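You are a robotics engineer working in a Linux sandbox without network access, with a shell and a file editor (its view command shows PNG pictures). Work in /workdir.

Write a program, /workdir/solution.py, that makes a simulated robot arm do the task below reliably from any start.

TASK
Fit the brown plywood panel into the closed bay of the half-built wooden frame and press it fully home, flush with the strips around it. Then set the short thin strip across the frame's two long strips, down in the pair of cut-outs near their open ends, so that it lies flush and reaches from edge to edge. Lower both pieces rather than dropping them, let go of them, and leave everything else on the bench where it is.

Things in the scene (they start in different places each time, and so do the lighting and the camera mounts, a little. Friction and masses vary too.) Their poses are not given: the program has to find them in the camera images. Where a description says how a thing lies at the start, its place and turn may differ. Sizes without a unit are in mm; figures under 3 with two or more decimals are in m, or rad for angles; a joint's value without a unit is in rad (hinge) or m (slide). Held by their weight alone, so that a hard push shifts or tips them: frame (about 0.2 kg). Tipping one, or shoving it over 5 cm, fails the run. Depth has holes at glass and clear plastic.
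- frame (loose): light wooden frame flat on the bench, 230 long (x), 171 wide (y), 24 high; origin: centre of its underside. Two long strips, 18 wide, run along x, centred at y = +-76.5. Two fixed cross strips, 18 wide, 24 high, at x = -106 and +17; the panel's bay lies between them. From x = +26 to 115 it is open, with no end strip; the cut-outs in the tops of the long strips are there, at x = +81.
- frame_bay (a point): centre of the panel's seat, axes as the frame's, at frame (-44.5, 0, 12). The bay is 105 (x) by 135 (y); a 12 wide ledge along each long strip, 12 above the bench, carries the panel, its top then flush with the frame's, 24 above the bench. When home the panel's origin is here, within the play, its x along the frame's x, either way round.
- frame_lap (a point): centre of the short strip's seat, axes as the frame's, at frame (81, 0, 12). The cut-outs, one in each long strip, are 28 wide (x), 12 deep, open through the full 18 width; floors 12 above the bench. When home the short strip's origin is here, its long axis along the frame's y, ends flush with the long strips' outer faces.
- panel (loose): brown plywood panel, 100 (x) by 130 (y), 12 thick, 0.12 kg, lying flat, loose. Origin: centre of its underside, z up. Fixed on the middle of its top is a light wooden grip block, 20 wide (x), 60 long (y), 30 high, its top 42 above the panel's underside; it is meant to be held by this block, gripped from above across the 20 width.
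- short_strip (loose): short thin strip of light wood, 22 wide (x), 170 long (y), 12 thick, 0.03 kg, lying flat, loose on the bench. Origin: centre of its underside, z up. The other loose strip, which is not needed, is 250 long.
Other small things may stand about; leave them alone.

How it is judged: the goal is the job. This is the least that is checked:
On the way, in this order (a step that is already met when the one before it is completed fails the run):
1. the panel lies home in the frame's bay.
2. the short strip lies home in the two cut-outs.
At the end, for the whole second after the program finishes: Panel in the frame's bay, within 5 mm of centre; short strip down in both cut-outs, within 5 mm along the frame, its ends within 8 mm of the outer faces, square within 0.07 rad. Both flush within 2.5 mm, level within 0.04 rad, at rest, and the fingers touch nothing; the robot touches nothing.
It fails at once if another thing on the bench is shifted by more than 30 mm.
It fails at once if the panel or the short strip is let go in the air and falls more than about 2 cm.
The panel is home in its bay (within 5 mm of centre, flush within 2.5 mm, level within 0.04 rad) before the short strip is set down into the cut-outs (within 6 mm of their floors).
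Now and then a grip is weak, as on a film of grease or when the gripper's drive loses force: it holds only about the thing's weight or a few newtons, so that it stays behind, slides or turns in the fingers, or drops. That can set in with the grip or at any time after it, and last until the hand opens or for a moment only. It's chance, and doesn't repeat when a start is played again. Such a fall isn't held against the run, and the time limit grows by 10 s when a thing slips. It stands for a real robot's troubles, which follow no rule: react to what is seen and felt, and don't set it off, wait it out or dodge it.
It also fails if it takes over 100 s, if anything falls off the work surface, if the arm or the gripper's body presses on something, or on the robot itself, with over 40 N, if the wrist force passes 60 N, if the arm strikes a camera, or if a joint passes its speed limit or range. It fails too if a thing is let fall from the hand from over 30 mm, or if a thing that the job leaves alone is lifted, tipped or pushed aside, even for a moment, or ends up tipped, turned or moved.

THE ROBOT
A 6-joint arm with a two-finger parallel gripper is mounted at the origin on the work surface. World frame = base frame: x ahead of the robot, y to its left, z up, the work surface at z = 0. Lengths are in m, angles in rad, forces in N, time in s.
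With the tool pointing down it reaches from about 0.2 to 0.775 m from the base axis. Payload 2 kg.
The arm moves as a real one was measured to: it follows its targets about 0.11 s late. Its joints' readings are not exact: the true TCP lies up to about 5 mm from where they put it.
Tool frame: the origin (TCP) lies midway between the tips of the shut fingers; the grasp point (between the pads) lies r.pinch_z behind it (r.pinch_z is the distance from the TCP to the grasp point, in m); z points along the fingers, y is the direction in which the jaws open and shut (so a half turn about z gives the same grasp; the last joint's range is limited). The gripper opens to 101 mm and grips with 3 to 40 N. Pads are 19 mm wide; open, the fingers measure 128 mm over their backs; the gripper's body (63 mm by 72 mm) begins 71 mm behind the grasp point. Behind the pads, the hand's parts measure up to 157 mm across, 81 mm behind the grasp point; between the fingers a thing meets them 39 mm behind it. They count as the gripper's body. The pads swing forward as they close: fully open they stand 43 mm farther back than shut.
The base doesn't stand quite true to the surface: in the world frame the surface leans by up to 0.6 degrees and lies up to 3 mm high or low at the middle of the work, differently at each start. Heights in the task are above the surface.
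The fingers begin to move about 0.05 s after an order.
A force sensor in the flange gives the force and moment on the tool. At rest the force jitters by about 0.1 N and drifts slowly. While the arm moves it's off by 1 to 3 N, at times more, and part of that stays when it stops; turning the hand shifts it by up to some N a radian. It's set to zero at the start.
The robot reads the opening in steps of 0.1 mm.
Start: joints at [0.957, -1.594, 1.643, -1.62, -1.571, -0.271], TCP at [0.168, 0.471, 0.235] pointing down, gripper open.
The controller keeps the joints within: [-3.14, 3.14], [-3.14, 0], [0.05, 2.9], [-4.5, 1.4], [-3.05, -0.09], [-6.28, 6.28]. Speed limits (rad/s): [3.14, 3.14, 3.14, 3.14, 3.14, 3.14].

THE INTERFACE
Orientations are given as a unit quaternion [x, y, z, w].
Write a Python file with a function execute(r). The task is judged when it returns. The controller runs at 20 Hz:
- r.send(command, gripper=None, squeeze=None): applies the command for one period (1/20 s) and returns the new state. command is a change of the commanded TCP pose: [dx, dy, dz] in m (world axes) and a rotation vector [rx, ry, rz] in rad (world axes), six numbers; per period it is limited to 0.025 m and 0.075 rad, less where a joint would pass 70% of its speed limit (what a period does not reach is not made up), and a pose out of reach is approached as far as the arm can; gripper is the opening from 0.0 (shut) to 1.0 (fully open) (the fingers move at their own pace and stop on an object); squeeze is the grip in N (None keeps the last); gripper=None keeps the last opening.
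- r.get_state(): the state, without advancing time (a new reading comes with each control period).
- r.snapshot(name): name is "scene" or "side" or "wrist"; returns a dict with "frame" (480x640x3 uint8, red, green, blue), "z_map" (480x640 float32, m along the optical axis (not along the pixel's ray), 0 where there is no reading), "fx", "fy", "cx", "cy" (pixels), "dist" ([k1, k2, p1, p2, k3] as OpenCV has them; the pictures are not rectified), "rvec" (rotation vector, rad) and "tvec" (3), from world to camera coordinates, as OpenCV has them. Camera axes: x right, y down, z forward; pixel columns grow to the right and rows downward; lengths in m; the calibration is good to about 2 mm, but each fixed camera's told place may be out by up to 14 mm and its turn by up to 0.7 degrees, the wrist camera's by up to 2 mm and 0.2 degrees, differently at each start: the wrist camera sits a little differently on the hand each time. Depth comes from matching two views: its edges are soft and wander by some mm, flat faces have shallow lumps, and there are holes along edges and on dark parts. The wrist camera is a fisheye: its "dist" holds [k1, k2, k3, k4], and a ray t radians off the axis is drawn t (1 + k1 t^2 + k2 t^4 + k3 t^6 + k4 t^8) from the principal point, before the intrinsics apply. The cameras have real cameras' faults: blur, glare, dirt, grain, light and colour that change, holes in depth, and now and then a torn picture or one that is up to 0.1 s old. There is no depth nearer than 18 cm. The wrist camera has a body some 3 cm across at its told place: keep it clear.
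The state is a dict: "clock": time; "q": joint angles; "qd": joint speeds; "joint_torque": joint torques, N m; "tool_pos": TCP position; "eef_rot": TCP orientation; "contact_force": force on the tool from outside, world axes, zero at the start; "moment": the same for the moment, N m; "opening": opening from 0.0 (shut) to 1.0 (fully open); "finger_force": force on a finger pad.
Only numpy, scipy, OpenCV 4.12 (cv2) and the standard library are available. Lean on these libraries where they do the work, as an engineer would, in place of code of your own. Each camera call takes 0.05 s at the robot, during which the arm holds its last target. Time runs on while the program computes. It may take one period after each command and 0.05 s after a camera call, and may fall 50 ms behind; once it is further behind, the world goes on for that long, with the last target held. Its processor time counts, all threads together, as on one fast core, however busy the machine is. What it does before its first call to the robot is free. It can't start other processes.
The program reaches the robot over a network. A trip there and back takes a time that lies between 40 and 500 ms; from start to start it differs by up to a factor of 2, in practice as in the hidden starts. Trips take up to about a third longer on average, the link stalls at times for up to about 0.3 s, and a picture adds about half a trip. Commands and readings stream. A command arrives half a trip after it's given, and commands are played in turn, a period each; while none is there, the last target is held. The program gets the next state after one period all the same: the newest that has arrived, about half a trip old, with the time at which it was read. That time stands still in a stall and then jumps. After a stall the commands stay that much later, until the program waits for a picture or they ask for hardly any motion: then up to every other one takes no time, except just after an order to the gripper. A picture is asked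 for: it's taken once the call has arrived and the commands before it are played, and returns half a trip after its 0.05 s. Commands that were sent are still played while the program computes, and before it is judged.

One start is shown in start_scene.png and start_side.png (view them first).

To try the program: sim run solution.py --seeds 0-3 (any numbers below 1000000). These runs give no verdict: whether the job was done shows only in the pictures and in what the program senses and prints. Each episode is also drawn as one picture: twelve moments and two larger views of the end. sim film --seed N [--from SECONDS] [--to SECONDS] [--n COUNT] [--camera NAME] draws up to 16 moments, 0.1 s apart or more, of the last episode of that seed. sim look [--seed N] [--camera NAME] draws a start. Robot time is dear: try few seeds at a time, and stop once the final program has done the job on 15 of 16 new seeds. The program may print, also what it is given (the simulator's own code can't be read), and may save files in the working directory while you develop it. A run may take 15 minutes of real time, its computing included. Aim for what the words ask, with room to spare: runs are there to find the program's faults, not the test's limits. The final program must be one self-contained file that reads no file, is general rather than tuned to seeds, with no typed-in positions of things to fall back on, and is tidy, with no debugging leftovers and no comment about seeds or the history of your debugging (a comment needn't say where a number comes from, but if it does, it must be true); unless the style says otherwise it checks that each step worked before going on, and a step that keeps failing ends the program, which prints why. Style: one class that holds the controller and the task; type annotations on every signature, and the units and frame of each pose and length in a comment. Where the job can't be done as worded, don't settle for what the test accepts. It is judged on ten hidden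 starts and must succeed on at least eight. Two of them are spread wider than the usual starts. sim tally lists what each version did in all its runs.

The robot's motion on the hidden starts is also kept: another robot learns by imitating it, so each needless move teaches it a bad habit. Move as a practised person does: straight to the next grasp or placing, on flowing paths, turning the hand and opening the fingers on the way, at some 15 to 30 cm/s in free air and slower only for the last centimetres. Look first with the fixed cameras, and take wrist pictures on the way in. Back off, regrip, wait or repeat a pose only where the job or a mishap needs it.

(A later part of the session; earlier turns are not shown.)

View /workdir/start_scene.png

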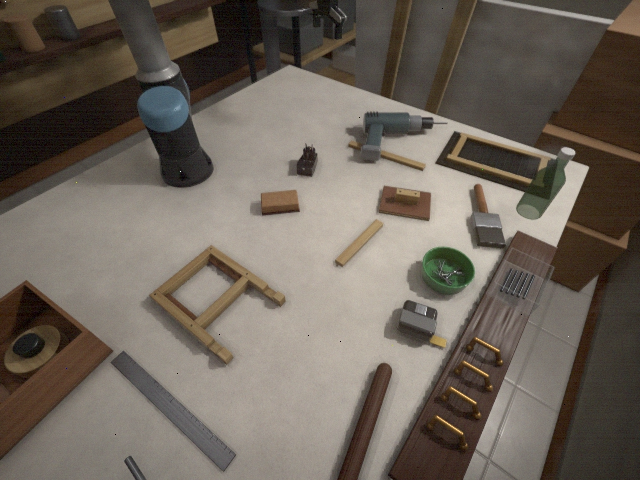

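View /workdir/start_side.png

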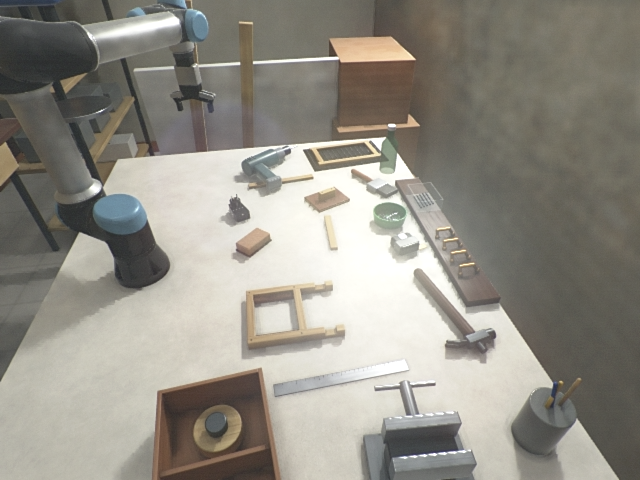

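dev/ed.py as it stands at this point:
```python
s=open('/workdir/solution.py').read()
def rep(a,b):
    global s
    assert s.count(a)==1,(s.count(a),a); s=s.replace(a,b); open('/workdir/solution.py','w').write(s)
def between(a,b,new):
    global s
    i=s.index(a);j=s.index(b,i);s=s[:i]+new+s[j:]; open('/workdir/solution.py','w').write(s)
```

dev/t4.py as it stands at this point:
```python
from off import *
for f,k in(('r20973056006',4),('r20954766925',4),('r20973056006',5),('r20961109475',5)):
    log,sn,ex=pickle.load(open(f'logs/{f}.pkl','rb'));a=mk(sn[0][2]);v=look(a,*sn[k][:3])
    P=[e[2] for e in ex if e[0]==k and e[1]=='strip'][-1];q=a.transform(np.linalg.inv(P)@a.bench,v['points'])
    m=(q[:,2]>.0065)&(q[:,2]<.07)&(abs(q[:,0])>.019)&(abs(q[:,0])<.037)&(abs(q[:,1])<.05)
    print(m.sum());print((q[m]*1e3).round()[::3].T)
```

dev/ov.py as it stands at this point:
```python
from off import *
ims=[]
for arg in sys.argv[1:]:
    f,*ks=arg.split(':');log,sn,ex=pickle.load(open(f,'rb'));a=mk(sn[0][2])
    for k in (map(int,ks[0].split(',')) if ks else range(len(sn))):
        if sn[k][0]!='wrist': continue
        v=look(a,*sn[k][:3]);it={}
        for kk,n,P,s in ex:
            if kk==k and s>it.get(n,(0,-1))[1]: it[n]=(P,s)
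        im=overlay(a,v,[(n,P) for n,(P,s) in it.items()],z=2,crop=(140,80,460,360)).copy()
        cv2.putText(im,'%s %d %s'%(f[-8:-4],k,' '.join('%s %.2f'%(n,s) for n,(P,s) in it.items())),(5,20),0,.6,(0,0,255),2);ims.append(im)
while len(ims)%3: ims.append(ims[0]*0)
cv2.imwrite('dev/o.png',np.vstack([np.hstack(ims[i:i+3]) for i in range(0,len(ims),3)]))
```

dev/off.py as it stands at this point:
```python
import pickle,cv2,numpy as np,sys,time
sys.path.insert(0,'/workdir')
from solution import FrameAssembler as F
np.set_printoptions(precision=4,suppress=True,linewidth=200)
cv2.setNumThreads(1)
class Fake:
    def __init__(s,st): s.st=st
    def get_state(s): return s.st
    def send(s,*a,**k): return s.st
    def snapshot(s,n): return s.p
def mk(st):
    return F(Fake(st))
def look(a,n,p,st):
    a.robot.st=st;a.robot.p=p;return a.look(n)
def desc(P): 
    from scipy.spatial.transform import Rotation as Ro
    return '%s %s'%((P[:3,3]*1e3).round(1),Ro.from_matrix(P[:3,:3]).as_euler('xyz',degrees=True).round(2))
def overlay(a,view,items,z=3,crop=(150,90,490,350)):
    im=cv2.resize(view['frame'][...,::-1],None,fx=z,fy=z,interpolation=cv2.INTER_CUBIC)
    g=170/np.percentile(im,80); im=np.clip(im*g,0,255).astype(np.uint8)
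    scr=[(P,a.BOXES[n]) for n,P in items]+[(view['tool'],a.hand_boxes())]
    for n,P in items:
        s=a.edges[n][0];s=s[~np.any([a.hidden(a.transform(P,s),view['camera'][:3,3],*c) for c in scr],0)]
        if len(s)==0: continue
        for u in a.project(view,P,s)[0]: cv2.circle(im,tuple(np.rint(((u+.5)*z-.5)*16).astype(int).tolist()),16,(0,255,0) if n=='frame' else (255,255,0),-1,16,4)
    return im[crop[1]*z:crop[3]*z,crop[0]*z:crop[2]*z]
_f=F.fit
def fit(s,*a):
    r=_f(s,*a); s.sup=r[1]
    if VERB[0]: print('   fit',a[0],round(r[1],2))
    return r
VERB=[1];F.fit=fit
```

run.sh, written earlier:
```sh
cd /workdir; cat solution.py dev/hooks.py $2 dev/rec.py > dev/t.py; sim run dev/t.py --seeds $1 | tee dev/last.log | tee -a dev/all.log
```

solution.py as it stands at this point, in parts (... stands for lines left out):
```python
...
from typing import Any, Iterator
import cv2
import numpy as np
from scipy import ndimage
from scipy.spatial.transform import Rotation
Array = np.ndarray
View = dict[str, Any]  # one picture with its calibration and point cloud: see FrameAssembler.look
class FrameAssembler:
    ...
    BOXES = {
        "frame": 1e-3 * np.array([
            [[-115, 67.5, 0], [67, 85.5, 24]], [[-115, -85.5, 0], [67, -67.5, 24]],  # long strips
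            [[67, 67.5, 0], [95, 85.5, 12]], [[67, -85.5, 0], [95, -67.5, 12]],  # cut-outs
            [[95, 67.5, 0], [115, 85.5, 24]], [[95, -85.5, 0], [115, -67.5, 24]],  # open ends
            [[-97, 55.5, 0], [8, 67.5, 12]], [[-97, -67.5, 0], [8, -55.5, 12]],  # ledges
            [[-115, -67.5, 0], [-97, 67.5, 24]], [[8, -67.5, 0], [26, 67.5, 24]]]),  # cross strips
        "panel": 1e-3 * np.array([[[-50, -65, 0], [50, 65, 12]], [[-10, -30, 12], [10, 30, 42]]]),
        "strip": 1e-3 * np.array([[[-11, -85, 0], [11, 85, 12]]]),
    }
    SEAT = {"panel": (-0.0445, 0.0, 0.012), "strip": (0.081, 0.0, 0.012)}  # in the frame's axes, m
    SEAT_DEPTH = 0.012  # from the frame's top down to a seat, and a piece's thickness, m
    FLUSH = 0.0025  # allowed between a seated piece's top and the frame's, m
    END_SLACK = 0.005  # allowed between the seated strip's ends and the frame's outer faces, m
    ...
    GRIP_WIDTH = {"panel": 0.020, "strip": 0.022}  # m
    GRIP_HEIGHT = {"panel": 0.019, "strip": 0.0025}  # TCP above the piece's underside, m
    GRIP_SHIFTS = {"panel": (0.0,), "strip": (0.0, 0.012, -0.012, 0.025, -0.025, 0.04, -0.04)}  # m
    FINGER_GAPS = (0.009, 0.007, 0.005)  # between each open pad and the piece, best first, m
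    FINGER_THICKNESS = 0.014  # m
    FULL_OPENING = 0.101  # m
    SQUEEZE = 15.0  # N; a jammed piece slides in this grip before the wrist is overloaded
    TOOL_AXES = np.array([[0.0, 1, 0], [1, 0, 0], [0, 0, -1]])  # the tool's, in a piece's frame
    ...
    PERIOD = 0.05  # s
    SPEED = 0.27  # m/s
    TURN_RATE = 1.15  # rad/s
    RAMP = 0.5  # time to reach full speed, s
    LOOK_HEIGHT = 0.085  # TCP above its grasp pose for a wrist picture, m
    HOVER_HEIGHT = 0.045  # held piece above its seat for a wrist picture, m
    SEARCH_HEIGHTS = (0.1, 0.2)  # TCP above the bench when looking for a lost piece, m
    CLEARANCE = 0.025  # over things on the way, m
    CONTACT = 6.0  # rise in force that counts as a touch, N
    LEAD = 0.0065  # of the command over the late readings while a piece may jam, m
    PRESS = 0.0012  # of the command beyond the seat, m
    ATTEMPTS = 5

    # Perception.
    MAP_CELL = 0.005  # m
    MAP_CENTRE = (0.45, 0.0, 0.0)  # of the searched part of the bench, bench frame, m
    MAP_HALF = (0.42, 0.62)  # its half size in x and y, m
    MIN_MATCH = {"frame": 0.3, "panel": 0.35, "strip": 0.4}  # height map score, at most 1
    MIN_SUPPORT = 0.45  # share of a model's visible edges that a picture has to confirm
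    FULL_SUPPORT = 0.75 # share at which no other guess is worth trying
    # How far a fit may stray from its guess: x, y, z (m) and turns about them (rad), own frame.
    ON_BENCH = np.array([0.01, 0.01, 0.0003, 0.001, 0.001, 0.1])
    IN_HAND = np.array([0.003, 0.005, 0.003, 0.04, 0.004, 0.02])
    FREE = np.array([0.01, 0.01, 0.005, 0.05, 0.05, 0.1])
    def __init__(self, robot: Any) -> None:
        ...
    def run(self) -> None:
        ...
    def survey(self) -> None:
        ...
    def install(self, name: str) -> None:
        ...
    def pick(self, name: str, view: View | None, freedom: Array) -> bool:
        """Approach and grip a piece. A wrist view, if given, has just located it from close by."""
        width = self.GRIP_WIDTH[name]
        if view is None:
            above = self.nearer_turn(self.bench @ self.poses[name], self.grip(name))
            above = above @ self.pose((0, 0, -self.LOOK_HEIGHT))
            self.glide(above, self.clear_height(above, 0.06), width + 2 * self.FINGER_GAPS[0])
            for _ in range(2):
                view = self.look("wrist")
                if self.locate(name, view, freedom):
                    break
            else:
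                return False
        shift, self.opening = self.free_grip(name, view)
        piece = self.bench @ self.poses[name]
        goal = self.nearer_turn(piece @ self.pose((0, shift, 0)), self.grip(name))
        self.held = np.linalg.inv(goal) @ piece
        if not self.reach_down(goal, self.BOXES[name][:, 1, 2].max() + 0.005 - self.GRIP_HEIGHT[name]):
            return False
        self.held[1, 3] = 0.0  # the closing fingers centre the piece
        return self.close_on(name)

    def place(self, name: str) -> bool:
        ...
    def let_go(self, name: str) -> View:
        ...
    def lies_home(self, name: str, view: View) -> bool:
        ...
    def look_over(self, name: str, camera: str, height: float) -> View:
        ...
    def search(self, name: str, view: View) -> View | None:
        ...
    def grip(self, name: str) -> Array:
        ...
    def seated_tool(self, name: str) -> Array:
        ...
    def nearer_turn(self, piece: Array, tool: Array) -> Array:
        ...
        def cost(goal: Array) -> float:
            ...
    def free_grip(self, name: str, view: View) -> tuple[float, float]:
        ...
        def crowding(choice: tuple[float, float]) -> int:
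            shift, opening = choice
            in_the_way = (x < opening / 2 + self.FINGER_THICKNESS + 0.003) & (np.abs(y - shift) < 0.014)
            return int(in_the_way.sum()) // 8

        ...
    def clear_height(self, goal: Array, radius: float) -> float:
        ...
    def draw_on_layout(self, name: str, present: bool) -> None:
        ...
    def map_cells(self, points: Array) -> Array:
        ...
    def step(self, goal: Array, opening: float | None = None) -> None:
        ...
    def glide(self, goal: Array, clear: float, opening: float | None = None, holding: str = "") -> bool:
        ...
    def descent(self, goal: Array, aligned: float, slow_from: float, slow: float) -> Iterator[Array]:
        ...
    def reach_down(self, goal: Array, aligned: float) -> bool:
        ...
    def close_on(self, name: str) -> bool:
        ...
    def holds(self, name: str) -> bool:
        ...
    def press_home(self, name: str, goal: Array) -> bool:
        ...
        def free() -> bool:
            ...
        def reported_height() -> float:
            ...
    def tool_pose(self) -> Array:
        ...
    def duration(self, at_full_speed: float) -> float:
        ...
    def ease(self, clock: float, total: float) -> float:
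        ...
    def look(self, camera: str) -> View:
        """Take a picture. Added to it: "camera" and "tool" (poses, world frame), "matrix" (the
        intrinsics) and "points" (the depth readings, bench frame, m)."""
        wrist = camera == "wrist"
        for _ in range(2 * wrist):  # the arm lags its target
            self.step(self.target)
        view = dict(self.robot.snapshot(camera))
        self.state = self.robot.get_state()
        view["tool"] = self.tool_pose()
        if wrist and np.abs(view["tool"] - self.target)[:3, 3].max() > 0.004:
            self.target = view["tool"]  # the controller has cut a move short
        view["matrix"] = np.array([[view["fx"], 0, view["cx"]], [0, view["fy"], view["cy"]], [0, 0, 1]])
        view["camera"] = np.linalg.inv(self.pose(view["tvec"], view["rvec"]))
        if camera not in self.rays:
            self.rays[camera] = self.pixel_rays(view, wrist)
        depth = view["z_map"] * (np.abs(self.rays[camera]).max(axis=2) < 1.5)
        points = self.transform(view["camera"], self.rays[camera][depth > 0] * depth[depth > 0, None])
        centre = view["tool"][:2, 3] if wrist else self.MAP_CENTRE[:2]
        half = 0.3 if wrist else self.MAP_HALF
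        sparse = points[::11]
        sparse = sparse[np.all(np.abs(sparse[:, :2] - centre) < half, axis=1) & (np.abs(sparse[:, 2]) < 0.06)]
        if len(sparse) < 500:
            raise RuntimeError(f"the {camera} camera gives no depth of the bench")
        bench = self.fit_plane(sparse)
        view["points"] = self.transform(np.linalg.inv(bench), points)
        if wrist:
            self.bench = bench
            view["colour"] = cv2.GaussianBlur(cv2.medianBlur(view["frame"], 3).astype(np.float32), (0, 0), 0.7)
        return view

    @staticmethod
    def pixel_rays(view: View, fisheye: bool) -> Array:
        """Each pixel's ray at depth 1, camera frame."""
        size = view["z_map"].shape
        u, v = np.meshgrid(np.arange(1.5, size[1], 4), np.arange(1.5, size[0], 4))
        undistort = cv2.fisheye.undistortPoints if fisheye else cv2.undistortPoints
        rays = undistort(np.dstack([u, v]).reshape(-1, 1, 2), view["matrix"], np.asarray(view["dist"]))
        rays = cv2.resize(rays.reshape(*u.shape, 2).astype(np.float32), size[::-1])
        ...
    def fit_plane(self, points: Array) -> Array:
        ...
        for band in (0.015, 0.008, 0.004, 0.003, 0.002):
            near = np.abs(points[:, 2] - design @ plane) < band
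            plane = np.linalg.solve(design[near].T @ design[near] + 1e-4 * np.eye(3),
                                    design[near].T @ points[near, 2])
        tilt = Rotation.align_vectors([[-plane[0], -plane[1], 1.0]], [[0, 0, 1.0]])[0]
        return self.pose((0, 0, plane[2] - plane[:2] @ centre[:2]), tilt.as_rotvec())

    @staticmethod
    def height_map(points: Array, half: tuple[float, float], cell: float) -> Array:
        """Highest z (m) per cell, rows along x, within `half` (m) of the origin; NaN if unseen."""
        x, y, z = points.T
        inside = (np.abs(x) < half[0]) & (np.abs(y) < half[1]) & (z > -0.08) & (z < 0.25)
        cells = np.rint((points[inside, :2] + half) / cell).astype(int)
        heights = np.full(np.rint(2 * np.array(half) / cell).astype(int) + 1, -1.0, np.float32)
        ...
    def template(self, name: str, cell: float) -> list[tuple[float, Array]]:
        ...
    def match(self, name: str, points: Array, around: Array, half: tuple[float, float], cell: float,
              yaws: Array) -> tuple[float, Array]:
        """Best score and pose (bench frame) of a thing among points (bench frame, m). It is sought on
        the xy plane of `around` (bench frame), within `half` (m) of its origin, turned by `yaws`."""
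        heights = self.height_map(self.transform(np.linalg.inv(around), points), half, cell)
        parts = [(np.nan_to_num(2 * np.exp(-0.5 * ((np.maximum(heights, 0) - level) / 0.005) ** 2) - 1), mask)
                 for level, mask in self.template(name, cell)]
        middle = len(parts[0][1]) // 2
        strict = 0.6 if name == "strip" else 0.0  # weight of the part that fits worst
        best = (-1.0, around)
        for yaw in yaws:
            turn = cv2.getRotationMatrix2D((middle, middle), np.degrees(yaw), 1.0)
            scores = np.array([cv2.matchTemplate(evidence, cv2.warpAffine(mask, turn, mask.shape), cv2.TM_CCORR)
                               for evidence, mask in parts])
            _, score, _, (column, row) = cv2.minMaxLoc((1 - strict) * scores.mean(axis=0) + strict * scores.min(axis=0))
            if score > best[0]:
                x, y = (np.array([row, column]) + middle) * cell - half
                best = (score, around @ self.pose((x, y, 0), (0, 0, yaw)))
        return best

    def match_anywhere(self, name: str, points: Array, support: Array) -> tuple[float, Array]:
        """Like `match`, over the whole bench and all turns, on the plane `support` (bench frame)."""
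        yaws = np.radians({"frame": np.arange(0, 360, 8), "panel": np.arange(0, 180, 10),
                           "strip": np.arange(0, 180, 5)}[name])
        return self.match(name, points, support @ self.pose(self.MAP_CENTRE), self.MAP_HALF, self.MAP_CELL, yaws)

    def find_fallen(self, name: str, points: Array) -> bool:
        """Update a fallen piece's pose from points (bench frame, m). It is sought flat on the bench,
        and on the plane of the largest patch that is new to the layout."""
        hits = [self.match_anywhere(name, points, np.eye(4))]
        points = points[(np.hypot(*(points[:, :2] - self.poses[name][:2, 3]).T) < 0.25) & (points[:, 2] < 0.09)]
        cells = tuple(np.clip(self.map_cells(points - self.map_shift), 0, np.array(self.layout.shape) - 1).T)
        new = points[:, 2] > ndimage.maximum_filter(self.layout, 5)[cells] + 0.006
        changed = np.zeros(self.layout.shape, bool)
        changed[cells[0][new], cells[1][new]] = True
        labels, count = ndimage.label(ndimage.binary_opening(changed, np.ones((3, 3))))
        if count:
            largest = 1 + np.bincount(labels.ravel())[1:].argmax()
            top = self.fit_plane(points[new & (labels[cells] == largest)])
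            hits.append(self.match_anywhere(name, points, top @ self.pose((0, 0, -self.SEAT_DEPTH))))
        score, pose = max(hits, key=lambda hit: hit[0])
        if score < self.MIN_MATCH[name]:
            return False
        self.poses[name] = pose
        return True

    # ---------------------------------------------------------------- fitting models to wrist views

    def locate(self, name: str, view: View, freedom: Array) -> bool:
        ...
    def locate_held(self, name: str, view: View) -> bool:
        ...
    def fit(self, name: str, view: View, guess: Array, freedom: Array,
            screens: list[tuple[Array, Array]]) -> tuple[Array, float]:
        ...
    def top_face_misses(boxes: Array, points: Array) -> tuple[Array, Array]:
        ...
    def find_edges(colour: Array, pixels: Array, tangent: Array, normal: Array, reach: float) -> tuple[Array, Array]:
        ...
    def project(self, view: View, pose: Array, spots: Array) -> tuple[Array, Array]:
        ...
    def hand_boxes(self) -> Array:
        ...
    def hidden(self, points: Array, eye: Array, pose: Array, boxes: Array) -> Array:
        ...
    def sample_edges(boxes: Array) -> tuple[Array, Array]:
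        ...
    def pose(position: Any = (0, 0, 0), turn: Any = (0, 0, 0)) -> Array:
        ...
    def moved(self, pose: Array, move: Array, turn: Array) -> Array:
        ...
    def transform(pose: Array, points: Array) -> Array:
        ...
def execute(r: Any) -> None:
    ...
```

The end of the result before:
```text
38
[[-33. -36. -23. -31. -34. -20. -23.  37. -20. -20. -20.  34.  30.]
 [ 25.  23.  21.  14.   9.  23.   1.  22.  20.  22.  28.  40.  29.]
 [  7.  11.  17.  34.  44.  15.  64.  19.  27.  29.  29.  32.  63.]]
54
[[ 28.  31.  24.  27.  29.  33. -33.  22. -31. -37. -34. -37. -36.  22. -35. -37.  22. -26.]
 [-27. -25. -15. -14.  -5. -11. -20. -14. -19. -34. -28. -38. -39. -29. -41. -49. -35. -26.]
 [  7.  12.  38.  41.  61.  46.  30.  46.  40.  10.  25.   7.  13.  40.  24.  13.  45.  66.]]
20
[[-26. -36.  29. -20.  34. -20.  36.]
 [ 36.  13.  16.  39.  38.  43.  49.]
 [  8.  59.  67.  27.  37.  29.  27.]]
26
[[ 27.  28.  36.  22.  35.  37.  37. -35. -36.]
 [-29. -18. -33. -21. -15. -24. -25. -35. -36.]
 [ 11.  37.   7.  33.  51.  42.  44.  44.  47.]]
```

```bash
cd /workdir; python3 - <<'E'
import sys;sys.path.insert(0,'dev')
from ed import *
rep('''.max(axis=2) < 1.5)
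''','''.max(axis=2) < 1.5)
        if wrist:  # drop the readings that float between the fingers and what lies behind them
            depth = depth * (cv2.dilate(depth, None) - depth < 0.012)
''')
rep("ATTEMPTS = 5","ATTEMPTS = 7")
E
python3 dev/t4.py
cat > dev/drop.py <<'E'

# ---- development only: open the hand in mid-carry to exercise the recovery ----
_glide=FrameAssembler.glide;_step=FrameAssembler.step
def _g(s,goal,clear,opening=None,holding=''):
    done=s.__dict__.setdefault('_dropped',set())
    s._drop=(holding,goal) if holding and holding not in done else None
    r=_glide(s,goal,clear,opening,holding); s._drop=None; return r
def _s(s,goal,opening=None):
    d=s.__dict__.get('_drop');n=s.__dict__.get('_n',0)
    if d and np.hypot(*(d[1]-s.target)[:2,3])<DIST[d[0]][int(s.poses['frame'][0,3]*1e5)%len(DIST[d[0]])]:
        s._dropped.add(d[0]);s._drop=None;s._n=3;opening=.032;print('  FORCED DROP',d[0],np.hypot(*(d[1]-s.target)[:2,3]))
    elif n:
        s._n=n-1
        if n==1: opening=0.0
    _step(s,goal,opening)
FrameAssembler.glide=_g;FrameAssembler.step=_s
DIST={'panel':[.02,.06,.1,.15],'strip':[.01,.05,.09,.14]}
E
bash dev/run.sh 4-5 dev/drop.py
```

```text
5
[[-33. -36.]
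 [ 25.  23.]
 [  7.  11.]]
9
[[ 28.  21. -37.]
 [-27. -33. -38.]
 [  7.  10.   7.]]
1
[[-26.]
 [ 36.]
 [  8.]]
4
[[ 27.  36.]
 [-29. -32.]
 [ 11.  12.]]
seed 4: ran (45.63 s, 2.48 s of it while the program computed)
  peaks (forces smoothed over 0.04 s; joint_speed as a share of its limit): {'wrist_N': 13.35, 'joint_speed': 0.39}
  printed:
    0.30 survey    m0.55 m0.66 m0.82
    3.55 locate panel True [651.3 253.6  -0.1] [ 0.    0.01 96.39] m0.79 0.94
    3.55 free_grip panel  (0.0, 0.038)
    5.22 close_on panel True 19.6 mm 14.3 N held [ 0.  0. 19.] [180.   0. -90.]
      FORCED DROP panel 0.013182080824687269
    The panel slipped from the fingers: looking for it again.
    9.65 locate frame True [ 543.7 -163.2   -0.1] [  0.     0.01 -12.62] m0.29 0.86
    9.65 lies_home panel True ERR [0. 0. 0.] [-0.  0.  0.] n 3288 med -0.0 p80 0.9
    The panel is home.
    11.70 locate strip True [447.1 107.7  -0.1] [  0.01  -0.   166.94] m0.72 1.0
    11.70 free_grip strip  (0.0, 0.039999999999999994)
    13.11 close_on strip True 21.3 mm 13.9 N held [-0.   0.   2.5] [-180.    0.  -90.]
      FORCED DROP strip 0.03919524071651205
    The strip slipped from the fingers: looking for it again.
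    16.54 locate frame True [ 543.1 -165.    -0.1] [ -0.01  -0.01 -12.34] m0.33 0.87
    16.54 lies_home strip False ERR [-7.4  8.  66.5] [ -0.01  -0.01 179.68] n 1433 med -5.2 p80 12.7
    16.54 find_fallen strip True  m0.27 m0.41
    16.54 search strip  [ 630.2 -139.     9.6] [ -5.06  -1.49 150.07]
    18.06 locate strip True [ 630.4 -138.3    9.7] [ -5.04  -1.73 161.35] m0.53 0.74
    18.06 free_grip strip  (0.0, 0.039999999999999994)
    19.62 close_on strip True 21.3 mm 13.8 N held [-0.   0.   2.5] [180.   0. -90.]
    21.02 locate_held strip True [-0.1  0.8  2.9] [-179.82    0.02  -90.12] 0.74 0.75 0.75
    21.02 locate frame True [ 543.1 -164.4   -0.1] [ -0.    -0.04 -12.78] m0.38 0.97
    24.10 press_home strip True from 21.02 h -3.0 F 3.2
    25.68 locate frame True [ 542.9 -164.4   -0.1] [  0.01  -0.05 -12.93] m0.34 0.98
    25.68 lies_home strip False ERR [ 0.4  0.2 -3. ] [   0.01    0.02 -179.84] n 1544 med -7.1 p80 11.0
    The strip does not lie home: looking for it again.
    26.65 locate frame True [ 542.9 -164.3   -0.2] [  0.01  -0.06 -12.91] m0.33 0.97
    26.65 lies_home strip False ERR [ 0.4  0.1 -3. ] [   0.02    0.01 -179.86] n 1497 med -7.0 p80 11.2
    26.65 find_fallen strip False  m0.28 m0.37
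    28.34 find_fallen strip True  m0.33 m0.44
    28.34 search strip  [ 614.9 -225.7    9.3] [  5.2    0.82 160.04]
    29.88 locate strip True [ 612.2 -218.2    8.9] [  5.38  -2.77 167.15] m0.57 0.95
    29.88 free_grip strip  (0.0, 0.039999999999999994)
    31.43 close_on strip True 21.4 mm 13.6 N held [-0.   0.   2.5] [-180.    0.  -90.]
    32.77 locate_held strip True [0.4 0.8 2.8] [-179.64   -0.    -90.5 ] 0.8
    32.77 locate frame True [ 543.2 -164.    -0.1] [  0.01  -0.07 -12.82] m0.31 0.92
    34.87 press_home strip True from 32.77 h -0.1 F 7.3
    36.46 locate frame True [ 543.  -164.4   -0.1] [  0.01  -0.08 -12.79] m0.35 0.96
    36.46 locate strip True [ 624.2 -172.4   11.9] [ -0.09   1.28 -13.09] m0.61 0.99
    36.46 lies_home strip False ERR [-0.1 10.2 -0.2] [-0.1   1.36 -0.3 ] n 1512 med -0.2 p80 0.9
    The strip does not lie home: looking for it again.
    37.58 locate frame True [ 543.2 -165.3   -0.1] [  0.    -0.08 -12.48] m0.35 0.9
    37.58 locate strip True [ 624.3 -172.4   11.8] [ -0.04   1.18 -12.98] m0.59 0.98
    37.58 lies_home strip False ERR [-0.2 10.6 -0.2] [-0.04  1.26 -0.5 ] n 1452 med -0.2 p80 0.9
    37.58 find_fallen strip True  m0.26 m0.60
    37.58 locate strip True [ 624.3 -172.4   11.8] [  0.04  -1.17 167.02] m0.59 0.98
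    37.58 search strip  [ 624.3 -172.4   11.8] [  0.04  -1.17 167.02]
    37.58 free_grip strip  (0.0, 0.039999999999999994)
    39.26 close_on strip True 21.4 mm 12.5 N held [-0.   0.   2.5] [180.   0. -90.]
    40.43 locate_held strip True [0.1 1.  2.9] [-179.84    0.01  -90.32] 0.91
    40.43 locate frame True [ 543.1 -164.4   -0.1] [  0.01  -0.09 -12.91] m0.33 0.97
    42.40 press_home strip True from 40.43 h -0.4 F 10.6
    44.01 locate frame True [ 542.9 -164.3   -0.1] [  0.01  -0.09 -12.98] m0.35 0.97
    44.01 locate strip True [ 621.4 -182.6   11.8] [ -0.08   1.01 -13.1 ] m0.59 0.98
    44.01 lies_home strip True ERR [-0.4 -0.2 -0.2] [-0.08  1.1  -0.12] n 1560 med -0.2 p80 0.9
    The strip is home.
    LOG /workdir/logs/r21080169160.pkl
seed 5: ran (40.31 s, 2.13 s of it while the program computed)
  peaks (forces smoothed over 0.04 s; joint_speed as a share of its limit): {'wrist_N': 16.95, 'joint_speed': 0.48}
  printed:
    0.23 survey    m0.61 m0.61 m0.72
    2.83 locate panel True [430.8 249.8   0. ] [ 0.    0.   20.04] m0.78 0.85
    2.83 free_grip panel  (0.0, 0.038)
    4.26 close_on panel True 19.6 mm 14.6 N held [ 0.  0. 19.] [180.   0.  90.]
      FORCED DROP panel 0.14874014616233752
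    The panel slipped from the fingers: looking for it again.
    8.32 locate frame True [ 588.5 -235.9    0.1] [-0.01 -0.   -6.21] m0.34 0.77
    8.32 lies_home panel False ERR [-33.2 100.5  43.7] [0.01 0.   4.12] n 1190 med -24.1 p80 24.6
    8.32 find_fallen panel True  m0.10 m0.66
    8.32 search panel  [ 520.  -100.8   15.1] [-12.84   0.58  -0.06]
    9.66 locate panel True [ 517.3 -100.1   14.8] [-12.83   0.2   -1.54] m0.69 0.91
    9.66 free_grip panel  (0.0, 0.038)
    11.02 close_on panel True 19.6 mm 15.5 N held [ 0.  0. 19.] [180.   0.  90.]
    12.81 locate_held panel True [ 1.3  0.8 18.6] [179.91  -0.02  90.13] 0.78
    12.81 locate frame True [ 587.6 -236.     0.2] [-0.   -0.01 -6.06] m0.40 0.89
    14.58 press_home panel True from 12.81 h 0.1 F 7.3
    15.26 locate frame True [ 587.9 -235.8    0.1] [-0.    0.   -6.13] m0.34 0.78
    15.26 lies_home panel True ERR [-0. -0. -0.] [0. 0. 0.] n 5119 med 0.0 p80 0.9
    The panel is home.
    18.43 locate strip True [662.2 183.1  -0.1] [ 0.    0.   70.47] m0.79 0.96
    18.43 free_grip strip  (0.0, 0.039999999999999994)
    19.78 close_on strip True 21.4 mm 13.0 N held [0.  0.  2.5] [180.   0.  90.]
      FORCED DROP strip 0.1300594733666734
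    The strip slipped from the fingers: looking for it again.
    23.57 locate frame True [ 587.6 -237.     0.1] [-0.   -0.   -6.13] m0.24 0.89
    23.57 lies_home strip False ERR [-8.8 72.9 49.9] [-0.01  0.01 12.87] n 877 med -23.1 p80 24.3
    23.57 find_fallen strip True  m0.17 m0.55
    23.57 search strip  [ 674.3 -134.2   15.2] [ -6.71 -21.44  11.27]
    25.12 locate strip True [ 676.6 -144.2   16.1] [ -7.53 -21.64  13.7 ] m0.59 0.85
    25.12 free_grip strip  (0.012, 0.039999999999999994)
    26.50 close_on strip True 21.3 mm 15.1 N held [-12.    0.    2.5] [180.   0.  90.]
    28.28 locate_held strip True [-11.8   0.6   2.2] [179.86  -0.04  90.45] 0.8
    28.28 locate frame True [ 587.6 -237.3    0.1] [-0.01 -0.01 -6.09] m0.32 0.86
    30.04 press_home strip True from 28.28 h 0.3 F 9.8
    31.59 locate frame True [ 587.1 -237.1    0.1] [-0.01 -0.01 -6.07] m0.35 0.92
    31.59 locate strip True [ 669.7 -233.3   12. ] [-0.04  1.01 -5.93] m0.59 1.0
    31.59 lies_home strip False ERR [ 0.7 12.4 -0.2] [-0.03  1.02  0.14] n 1469 med -0.2 p80 0.9
    The strip does not lie home: looking for it again.
    32.45 locate frame True [ 587.1 -237.2    0.1] [-0.02 -0.01 -6.09] m0.36 0.98
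    32.45 locate strip True [ 669.6 -233.5   12. ] [ 0.07  1.31 -5.98] m0.58 1.0
    32.45 lies_home strip False ERR [ 0.7 12.4 -0.1] [0.08 1.32 0.11] n 1433 med -0.2 p80 0.9
    32.45 find_fallen strip True  m0.14 m0.60
    32.45 locate strip True [ 669.6 -233.5   12. ] [ -0.07  -1.4  174.05] m0.57 1.0
    32.45 search strip  [ 669.6 -233.5   12. ] [ -0.07  -1.4  174.05]
    32.45 free_grip strip  (0.0, 0.039999999999999994)
    34.08 close_on strip True 21.4 mm 13.5 N held [0.  0.  2.5] [180.   0. -90.]
    35.17 locate_held strip True [0.3 0.8 2.6] [-179.83    0.03  -89.63] 1.0
    35.17 locate frame True [ 587.6 -237.1    0.1] [-0.02 -0.02 -5.98] m0.35 0.98
    36.99 press_home strip True from 35.17 h -0.3 F 6.3
    38.68 locate frame True [ 587.1 -236.8    0.1] [-0.01 -0.01 -5.99] m0.36 0.98
    38.68 locate strip True [ 668.1 -244.5   12.1] [-0.04  1.   -5.71] m0.57 1.0
    38.68 lies_home strip True ERR [ 0.4  0.8 -0.1] [-0.02  1.01  0.28] n 1553 med -0.1 p80 0.9
    The strip is home.
    LOG /workdir/logs/r21070475914.pkl
seed 4 drawn, picture: /workdir/pics/film_22_4.png
seed 5 drawn, picture: /workdir/pics/film_22_5.png
2 run
```

```bash
cd /workdir; python3 dev/ov.py logs/r21080169160.pkl:4,5,6,7,10,11 logs/r21070475914.pkl:7,8,9
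```

View /workdir/dev/o.png

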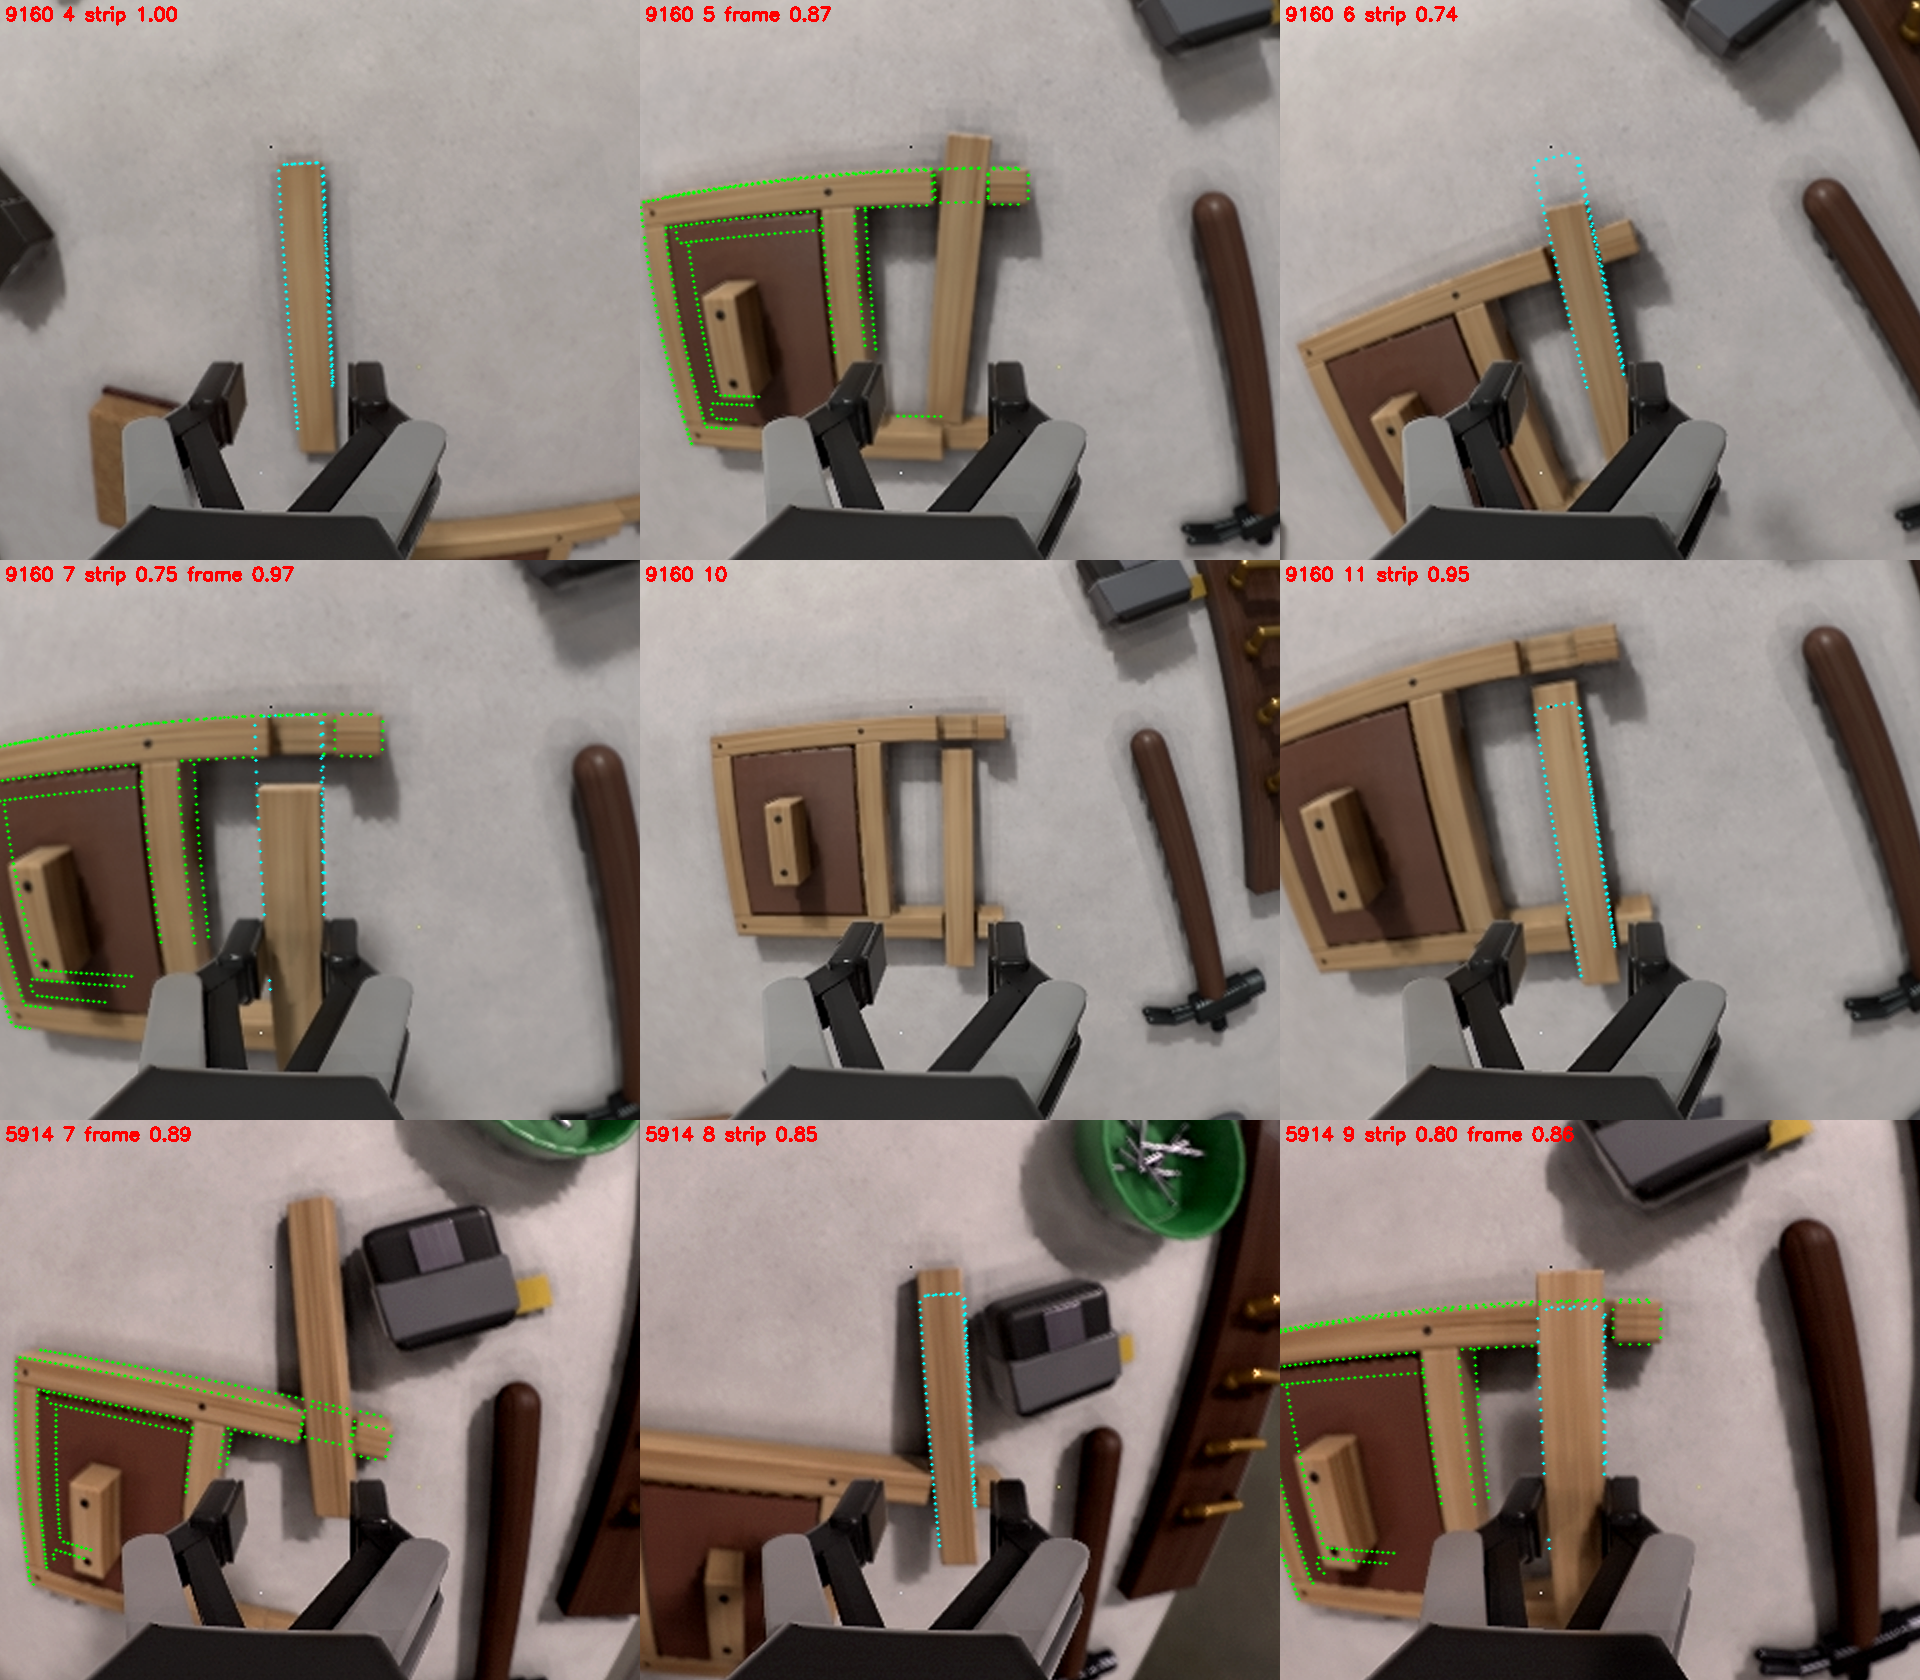

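```bash
cd /workdir; python3 - <<'E'
import sys;sys.path.insert(0,'dev')
from ed import *
rep('''        strict = 0.6 if name == "strip" else 0.0  # weight of the part that fits worst
''','')
rep('''            _, score, _, (column, row) = cv2.minMaxLoc((1 - strict) * scores.mean(axis=0) + strict * scores.min(axis=0))
''','''            total = scores.mean(axis=0)
            if name == "strip":  # until it has been told from the long one, every part has to fit
                total = 0.4 * total + 0.6 * (scores.min(axis=0) if name in self.rough else scores[0])
            _, score, _, (column, row) = cv2.minMaxLoc(total)
''')
between('    def find_fallen(','        score, pose = max(hits','''    def find_fallen(self, name: str, points: Array) -> bool:
        """Update a lost piece's pose from points (bench frame, m). It is sought flat on the bench,
        and on the plane of the largest patch that is new to the layout."""
        supports = [np.eye(4)]
        if name not in self.rough:
            points = points[points[:, 2] < 0.1]
            cells = np.clip(self.map_cells(points - self.map_shift), 0, np.array(self.layout.shape) - 1)
            new = points[:, 2] > ndimage.maximum_filter(self.layout, 5)[tuple(cells.T)] + 0.006
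            fallen = new & (np.hypot(*(points[:, :2] - self.poses[name][:2, 3]).T) < 0.25)
            changed = np.zeros(self.layout.shape, bool)
            changed[tuple(cells[fallen].T)] = True
            labels, count = ndimage.label(ndimage.binary_opening(changed, np.ones((3, 3))))
            if count:
                largest = labels[tuple(cells.T)] == 1 + np.bincount(labels.ravel())[1:].argmax()
                supports.append(self.fit_plane(points[fallen & largest]) @ self.pose((0, 0, -self.SEAT_DEPTH)))
            points = points[new | (points[:, 2] < 0.006)]
        hits = [self.match_anywhere(name, points, support) for support in supports]
''')
rep('''            return False
        self.poses[name] = np.linalg.inv(self.bench) @ pose
        if name in self.rough''','''            return False
        if name == "strip":
            pose = self.slide_to_ends(view, pose)
        self.poses[name] = np.linalg.inv(self.bench) @ pose
        if name in self.rough''')
rep('''            return False
        self.held = np.linalg.inv(view["tool"]) @ pose
''','''            return False
        if name == "strip":
            pose = self.slide_to_ends(view, pose)
        self.held = np.linalg.inv(view["tool"]) @ pose
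''')
rep('''    @staticmethod
    def top_face_misses''','''    def slide_to_ends(self, view: View, pose: Array) -> Array:
        """The strip's pose (world frame) shifted along its length to where the view shows its ends,
        which are too small a part of its outline to steer the fit."""
        _, half, top = self.BOXES["strip"][0, 1]
        reach, cap = 45, 8  # largest shift, and free length expected past an end; in 1 mm samples
        length = round(2000 * half)
        ys = 0.001 * (np.arange(length + 2 * (reach + cap) + 1) - reach - cap) - half
        spots = np.array([(x, y, top) for x in (-0.005, 0.0, 0.005) for y in ys])
        world = self.transform(pose, spots)
        seen = ~self.hidden(world, view["camera"][:3, 3], view["tool"], self.hand_boxes())
        pixels, per_metre = self.project(view, pose, spots)

        expected = self.transform(np.linalg.inv(view["camera"]), world)[:, 2]
        measured = ndimage.map_coordinates(view["z_map"], pixels.T[::-1], order=0)
        solid = np.where(measured > 0, np.where(measured - expected < 0.005, 1.0, -1.0), expected < self.NEAREST_DEPTH)
        normal = per_metre[:, :, 1] / np.linalg.norm(per_metre[:, :, 1], axis=1, keepdims=True)
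        offset, clarity = self.find_edges(view["colour"], pixels, normal[:, ::-1] * (1, -1), normal, 1.0)
        solid, edge = ((seen * value).reshape(3, -1).mean(axis=0) for value in (solid, clarity * np.exp(-offset ** 2)))

        outline = np.r_[-np.ones(cap), 0, np.ones(length - 1), 0, -np.ones(cap)]
        shifts = 0.001 * np.arange(-reach, reach + 1)
        scores = np.correlate(solid, outline) + 10 * np.correlate(edge, outline == 0) - 50 * np.abs(shifts)
        return pose @ self.pose((0, shifts[scores.argmax()], 0))

    @staticmethod
    def top_face_misses''')
rep('''    MAP_CELL =''','''    NEAREST_DEPTH = 0.18  # m
    MAP_CELL =''')
rep("int(in_the_way.sum()) // 8","int(in_the_way.sum()) // 20")
E
cat > dev/t5.py <<'E'
from off import *
import glob
ims=[]
for f in sorted(glob.glob('logs/r2[01][09]*.pkl')):
    log,sn,ex=pickle.load(open(f,'rb'));a=mk(sn[0][2]);done={}
    for k,n,P,s in ex:
        if n=='strip' and s>done.get(k,(0,-1))[1]: done[k]=(P,s)
    for k,(P,s) in done.items():
        v=look(a,*sn[k][:3]);o=[]
        for d in(0,-.012,.012):
            Q=a.slide_to_ends(v,P@a.pose((0,d,0)));o.append(round((np.linalg.inv(P)@Q)[1,3]*1e3))
        print(f[-8:],k,round(s,2),o)
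        if abs(o[0])>2: ims.append(overlay(a,v,[('strip',a.slide_to_ends(v,P))],z=2,crop=(140,80,460,360)))
while len(ims)%3: ims.append(ims[0]*0)
cv2.imwrite('dev/o.png',np.vstack([np.hstack(ims[i:i+3]) for i in range(0,len(ims),3)]))
E
python3 dev/t5.py
```

View /workdir/dev/o.png

```text
5827.pkl 4 1.0 [0, 0, 0]
5827.pkl 5 0.97 [0, 0, 0]
5827.pkl 6 0.97 [0, 0, 0]
6925.pkl 4 1.0 [0, 0, 0]
6925.pkl 5 0.96 [0, 0, 0]
6925.pkl 6 1.0 [0, 0, 0]
9475.pkl 5 1.0 [0, 0, 0]
9475.pkl 6 0.94 [0, 0, 0]
9475.pkl 7 1.0 [0, 0, 0]
6006.pkl 4 0.86 [0, 0, 0]
6006.pkl 5 0.88 [0, 0, 0]
6006.pkl 6 0.79 [0, 0, 0]
6006.pkl 7 0.91 [0, 0, 0]
6006.pkl 8 1.0 [0, 0, 0]
5914.pkl 6 0.96 [-1, -1, -1]
5914.pkl 8 0.85 [13, 13, 13]
5914.pkl 9 0.8 [13, 13, 13]
5914.pkl 10 1.0 [0, 0, 0]
5914.pkl 11 1.0 [0, 0, 0]
5914.pkl 12 1.0 [0, 0, 0]
5914.pkl 13 1.0 [0, 0, 0]
9160.pkl 4 1.0 [0, 0, 0]
9160.pkl 6 0.74 [26, 26, 26]
9160.pkl 7 0.75 [23, 23, 23]
9160.pkl 11 0.95 [-37, -37, -11]
9160.pkl 12 0.8 [-10, -10, -10]
9160.pkl 13 0.99 [0, 0, 0]
9160.pkl 14 0.98 [0, 0, 0]
9160.pkl 15 0.91 [0, 0, 0]
9160.pkl 16 0.98 [0, 0, 0]
```

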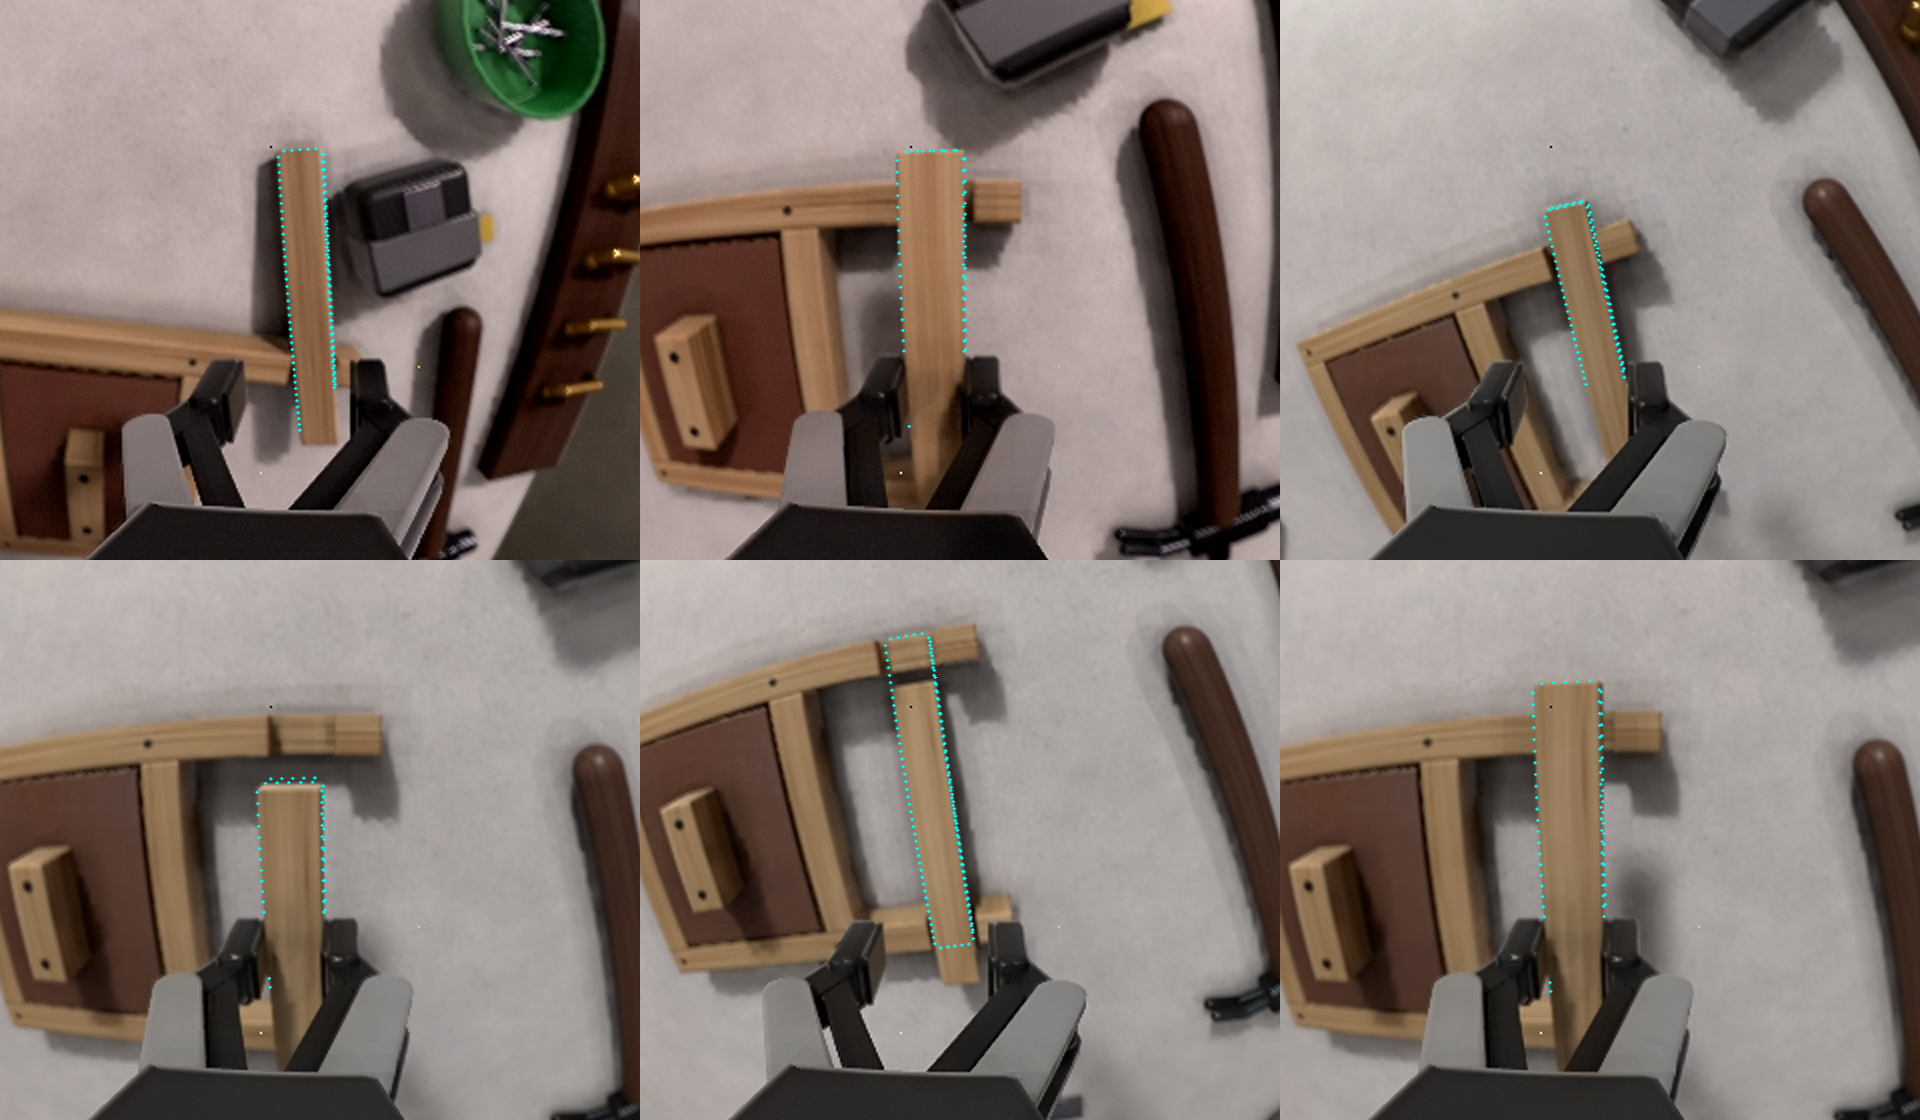

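```bash
cd /workdir; python3 - <<'E'
import sys;sys.path.insert(0,'dev')
from ed import *
between('''        seen = ~self.hidden(world''','''        return pose @ self.pose((0, shifts''','''        pixels, per_metre = self.project(view, pose, spots)
        expected = self.transform(np.linalg.inv(view["camera"]), world)[:, 2]
        measured = ndimage.map_coordinates(view["z_map"], pixels.T[::-1], order=0)
        seen = (measured > expected - 0.005) | ~self.hidden(world, view["camera"][:3, 3], view["tool"], self.hand_boxes())
        empty = measured > expected + 0.005
        solid = np.where(measured > 0, ~empty, expected < self.NEAREST_DEPTH)
        normal = per_metre[:, :, 1] / np.linalg.norm(per_metre[:, :, 1], axis=1, keepdims=True)
        offset, clarity = self.find_edges(view["colour"], pixels, normal[:, ::-1] * (1, -1), normal, 1.0)
        empty, solid, edge = ((seen * sign).reshape(3, -1).mean(axis=0)
                              for sign in (empty, solid, clarity * np.exp(-offset ** 2)))

        part = np.r_[np.full(cap, -1), 0, np.ones(length - 1), 0, np.full(cap, -1)]  # beyond, end, body
        shifts = 0.001 * np.arange(-reach, reach + 1)
        scores = (np.correlate(empty - solid, part < 0) + np.correlate(0.2 * solid - 1.5 * empty, part > 0)
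                  + 10 * np.correlate(edge, part == 0) - 50 * np.abs(shifts))
''')
E
python3 dev/t5.py | awk '{printf "%s; ", $0}'
```

```text
5827.pkl 4 1.0 [0, 0, 0]; 5827.pkl 5 0.97 [0, 0, 0]; 5827.pkl 6 0.97 [0, 0, 0]; 6925.pkl 4 1.0 [0, 0, 0]; 6925.pkl 5 0.96 [0, 0, 0]; 6925.pkl 6 1.0 [-3, -3, -3]; 9475.pkl 5 1.0 [0, 0, 0]; 9475.pkl 6 0.94 [0, 0, 0]; 9475.pkl 7 1.0 [0, 0, 0]; 6006.pkl 4 0.86 [0, 0, 0]; 6006.pkl 5 0.88 [0, 0, 0]; 6006.pkl 6 0.79 [1, 1, 1]; 6006.pkl 7 0.91 [0, 0, 0]; 6006.pkl 8 1.0 [0, 0, 0]; 5914.pkl 6 0.96 [-1, -1, -1]; 5914.pkl 8 0.85 [14, 14, 14]; 5914.pkl 9 0.8 [13, 13, 13]; 5914.pkl 10 1.0 [0, 0, 0]; 5914.pkl 11 1.0 [0, 0, 0]; 5914.pkl 12 1.0 [0, 0, 0]; 5914.pkl 13 1.0 [0, 0, 0]; 9160.pkl 4 1.0 [0, 0, 0]; 9160.pkl 6 0.74 [26, 26, 26]; 9160.pkl 7 0.75 [23, 23, 23]; 9160.pkl 11 0.95 [-11, -11, -11]; 9160.pkl 12 0.8 [-10, -10, -10]; 9160.pkl 13 0.99 [0, 0, 1]; 9160.pkl 14 0.98 [0, 0, 0]; 9160.pkl 15 0.91 [0, 0, 0]; 9160.pkl 16 0.98 [0, 0, 0];
```

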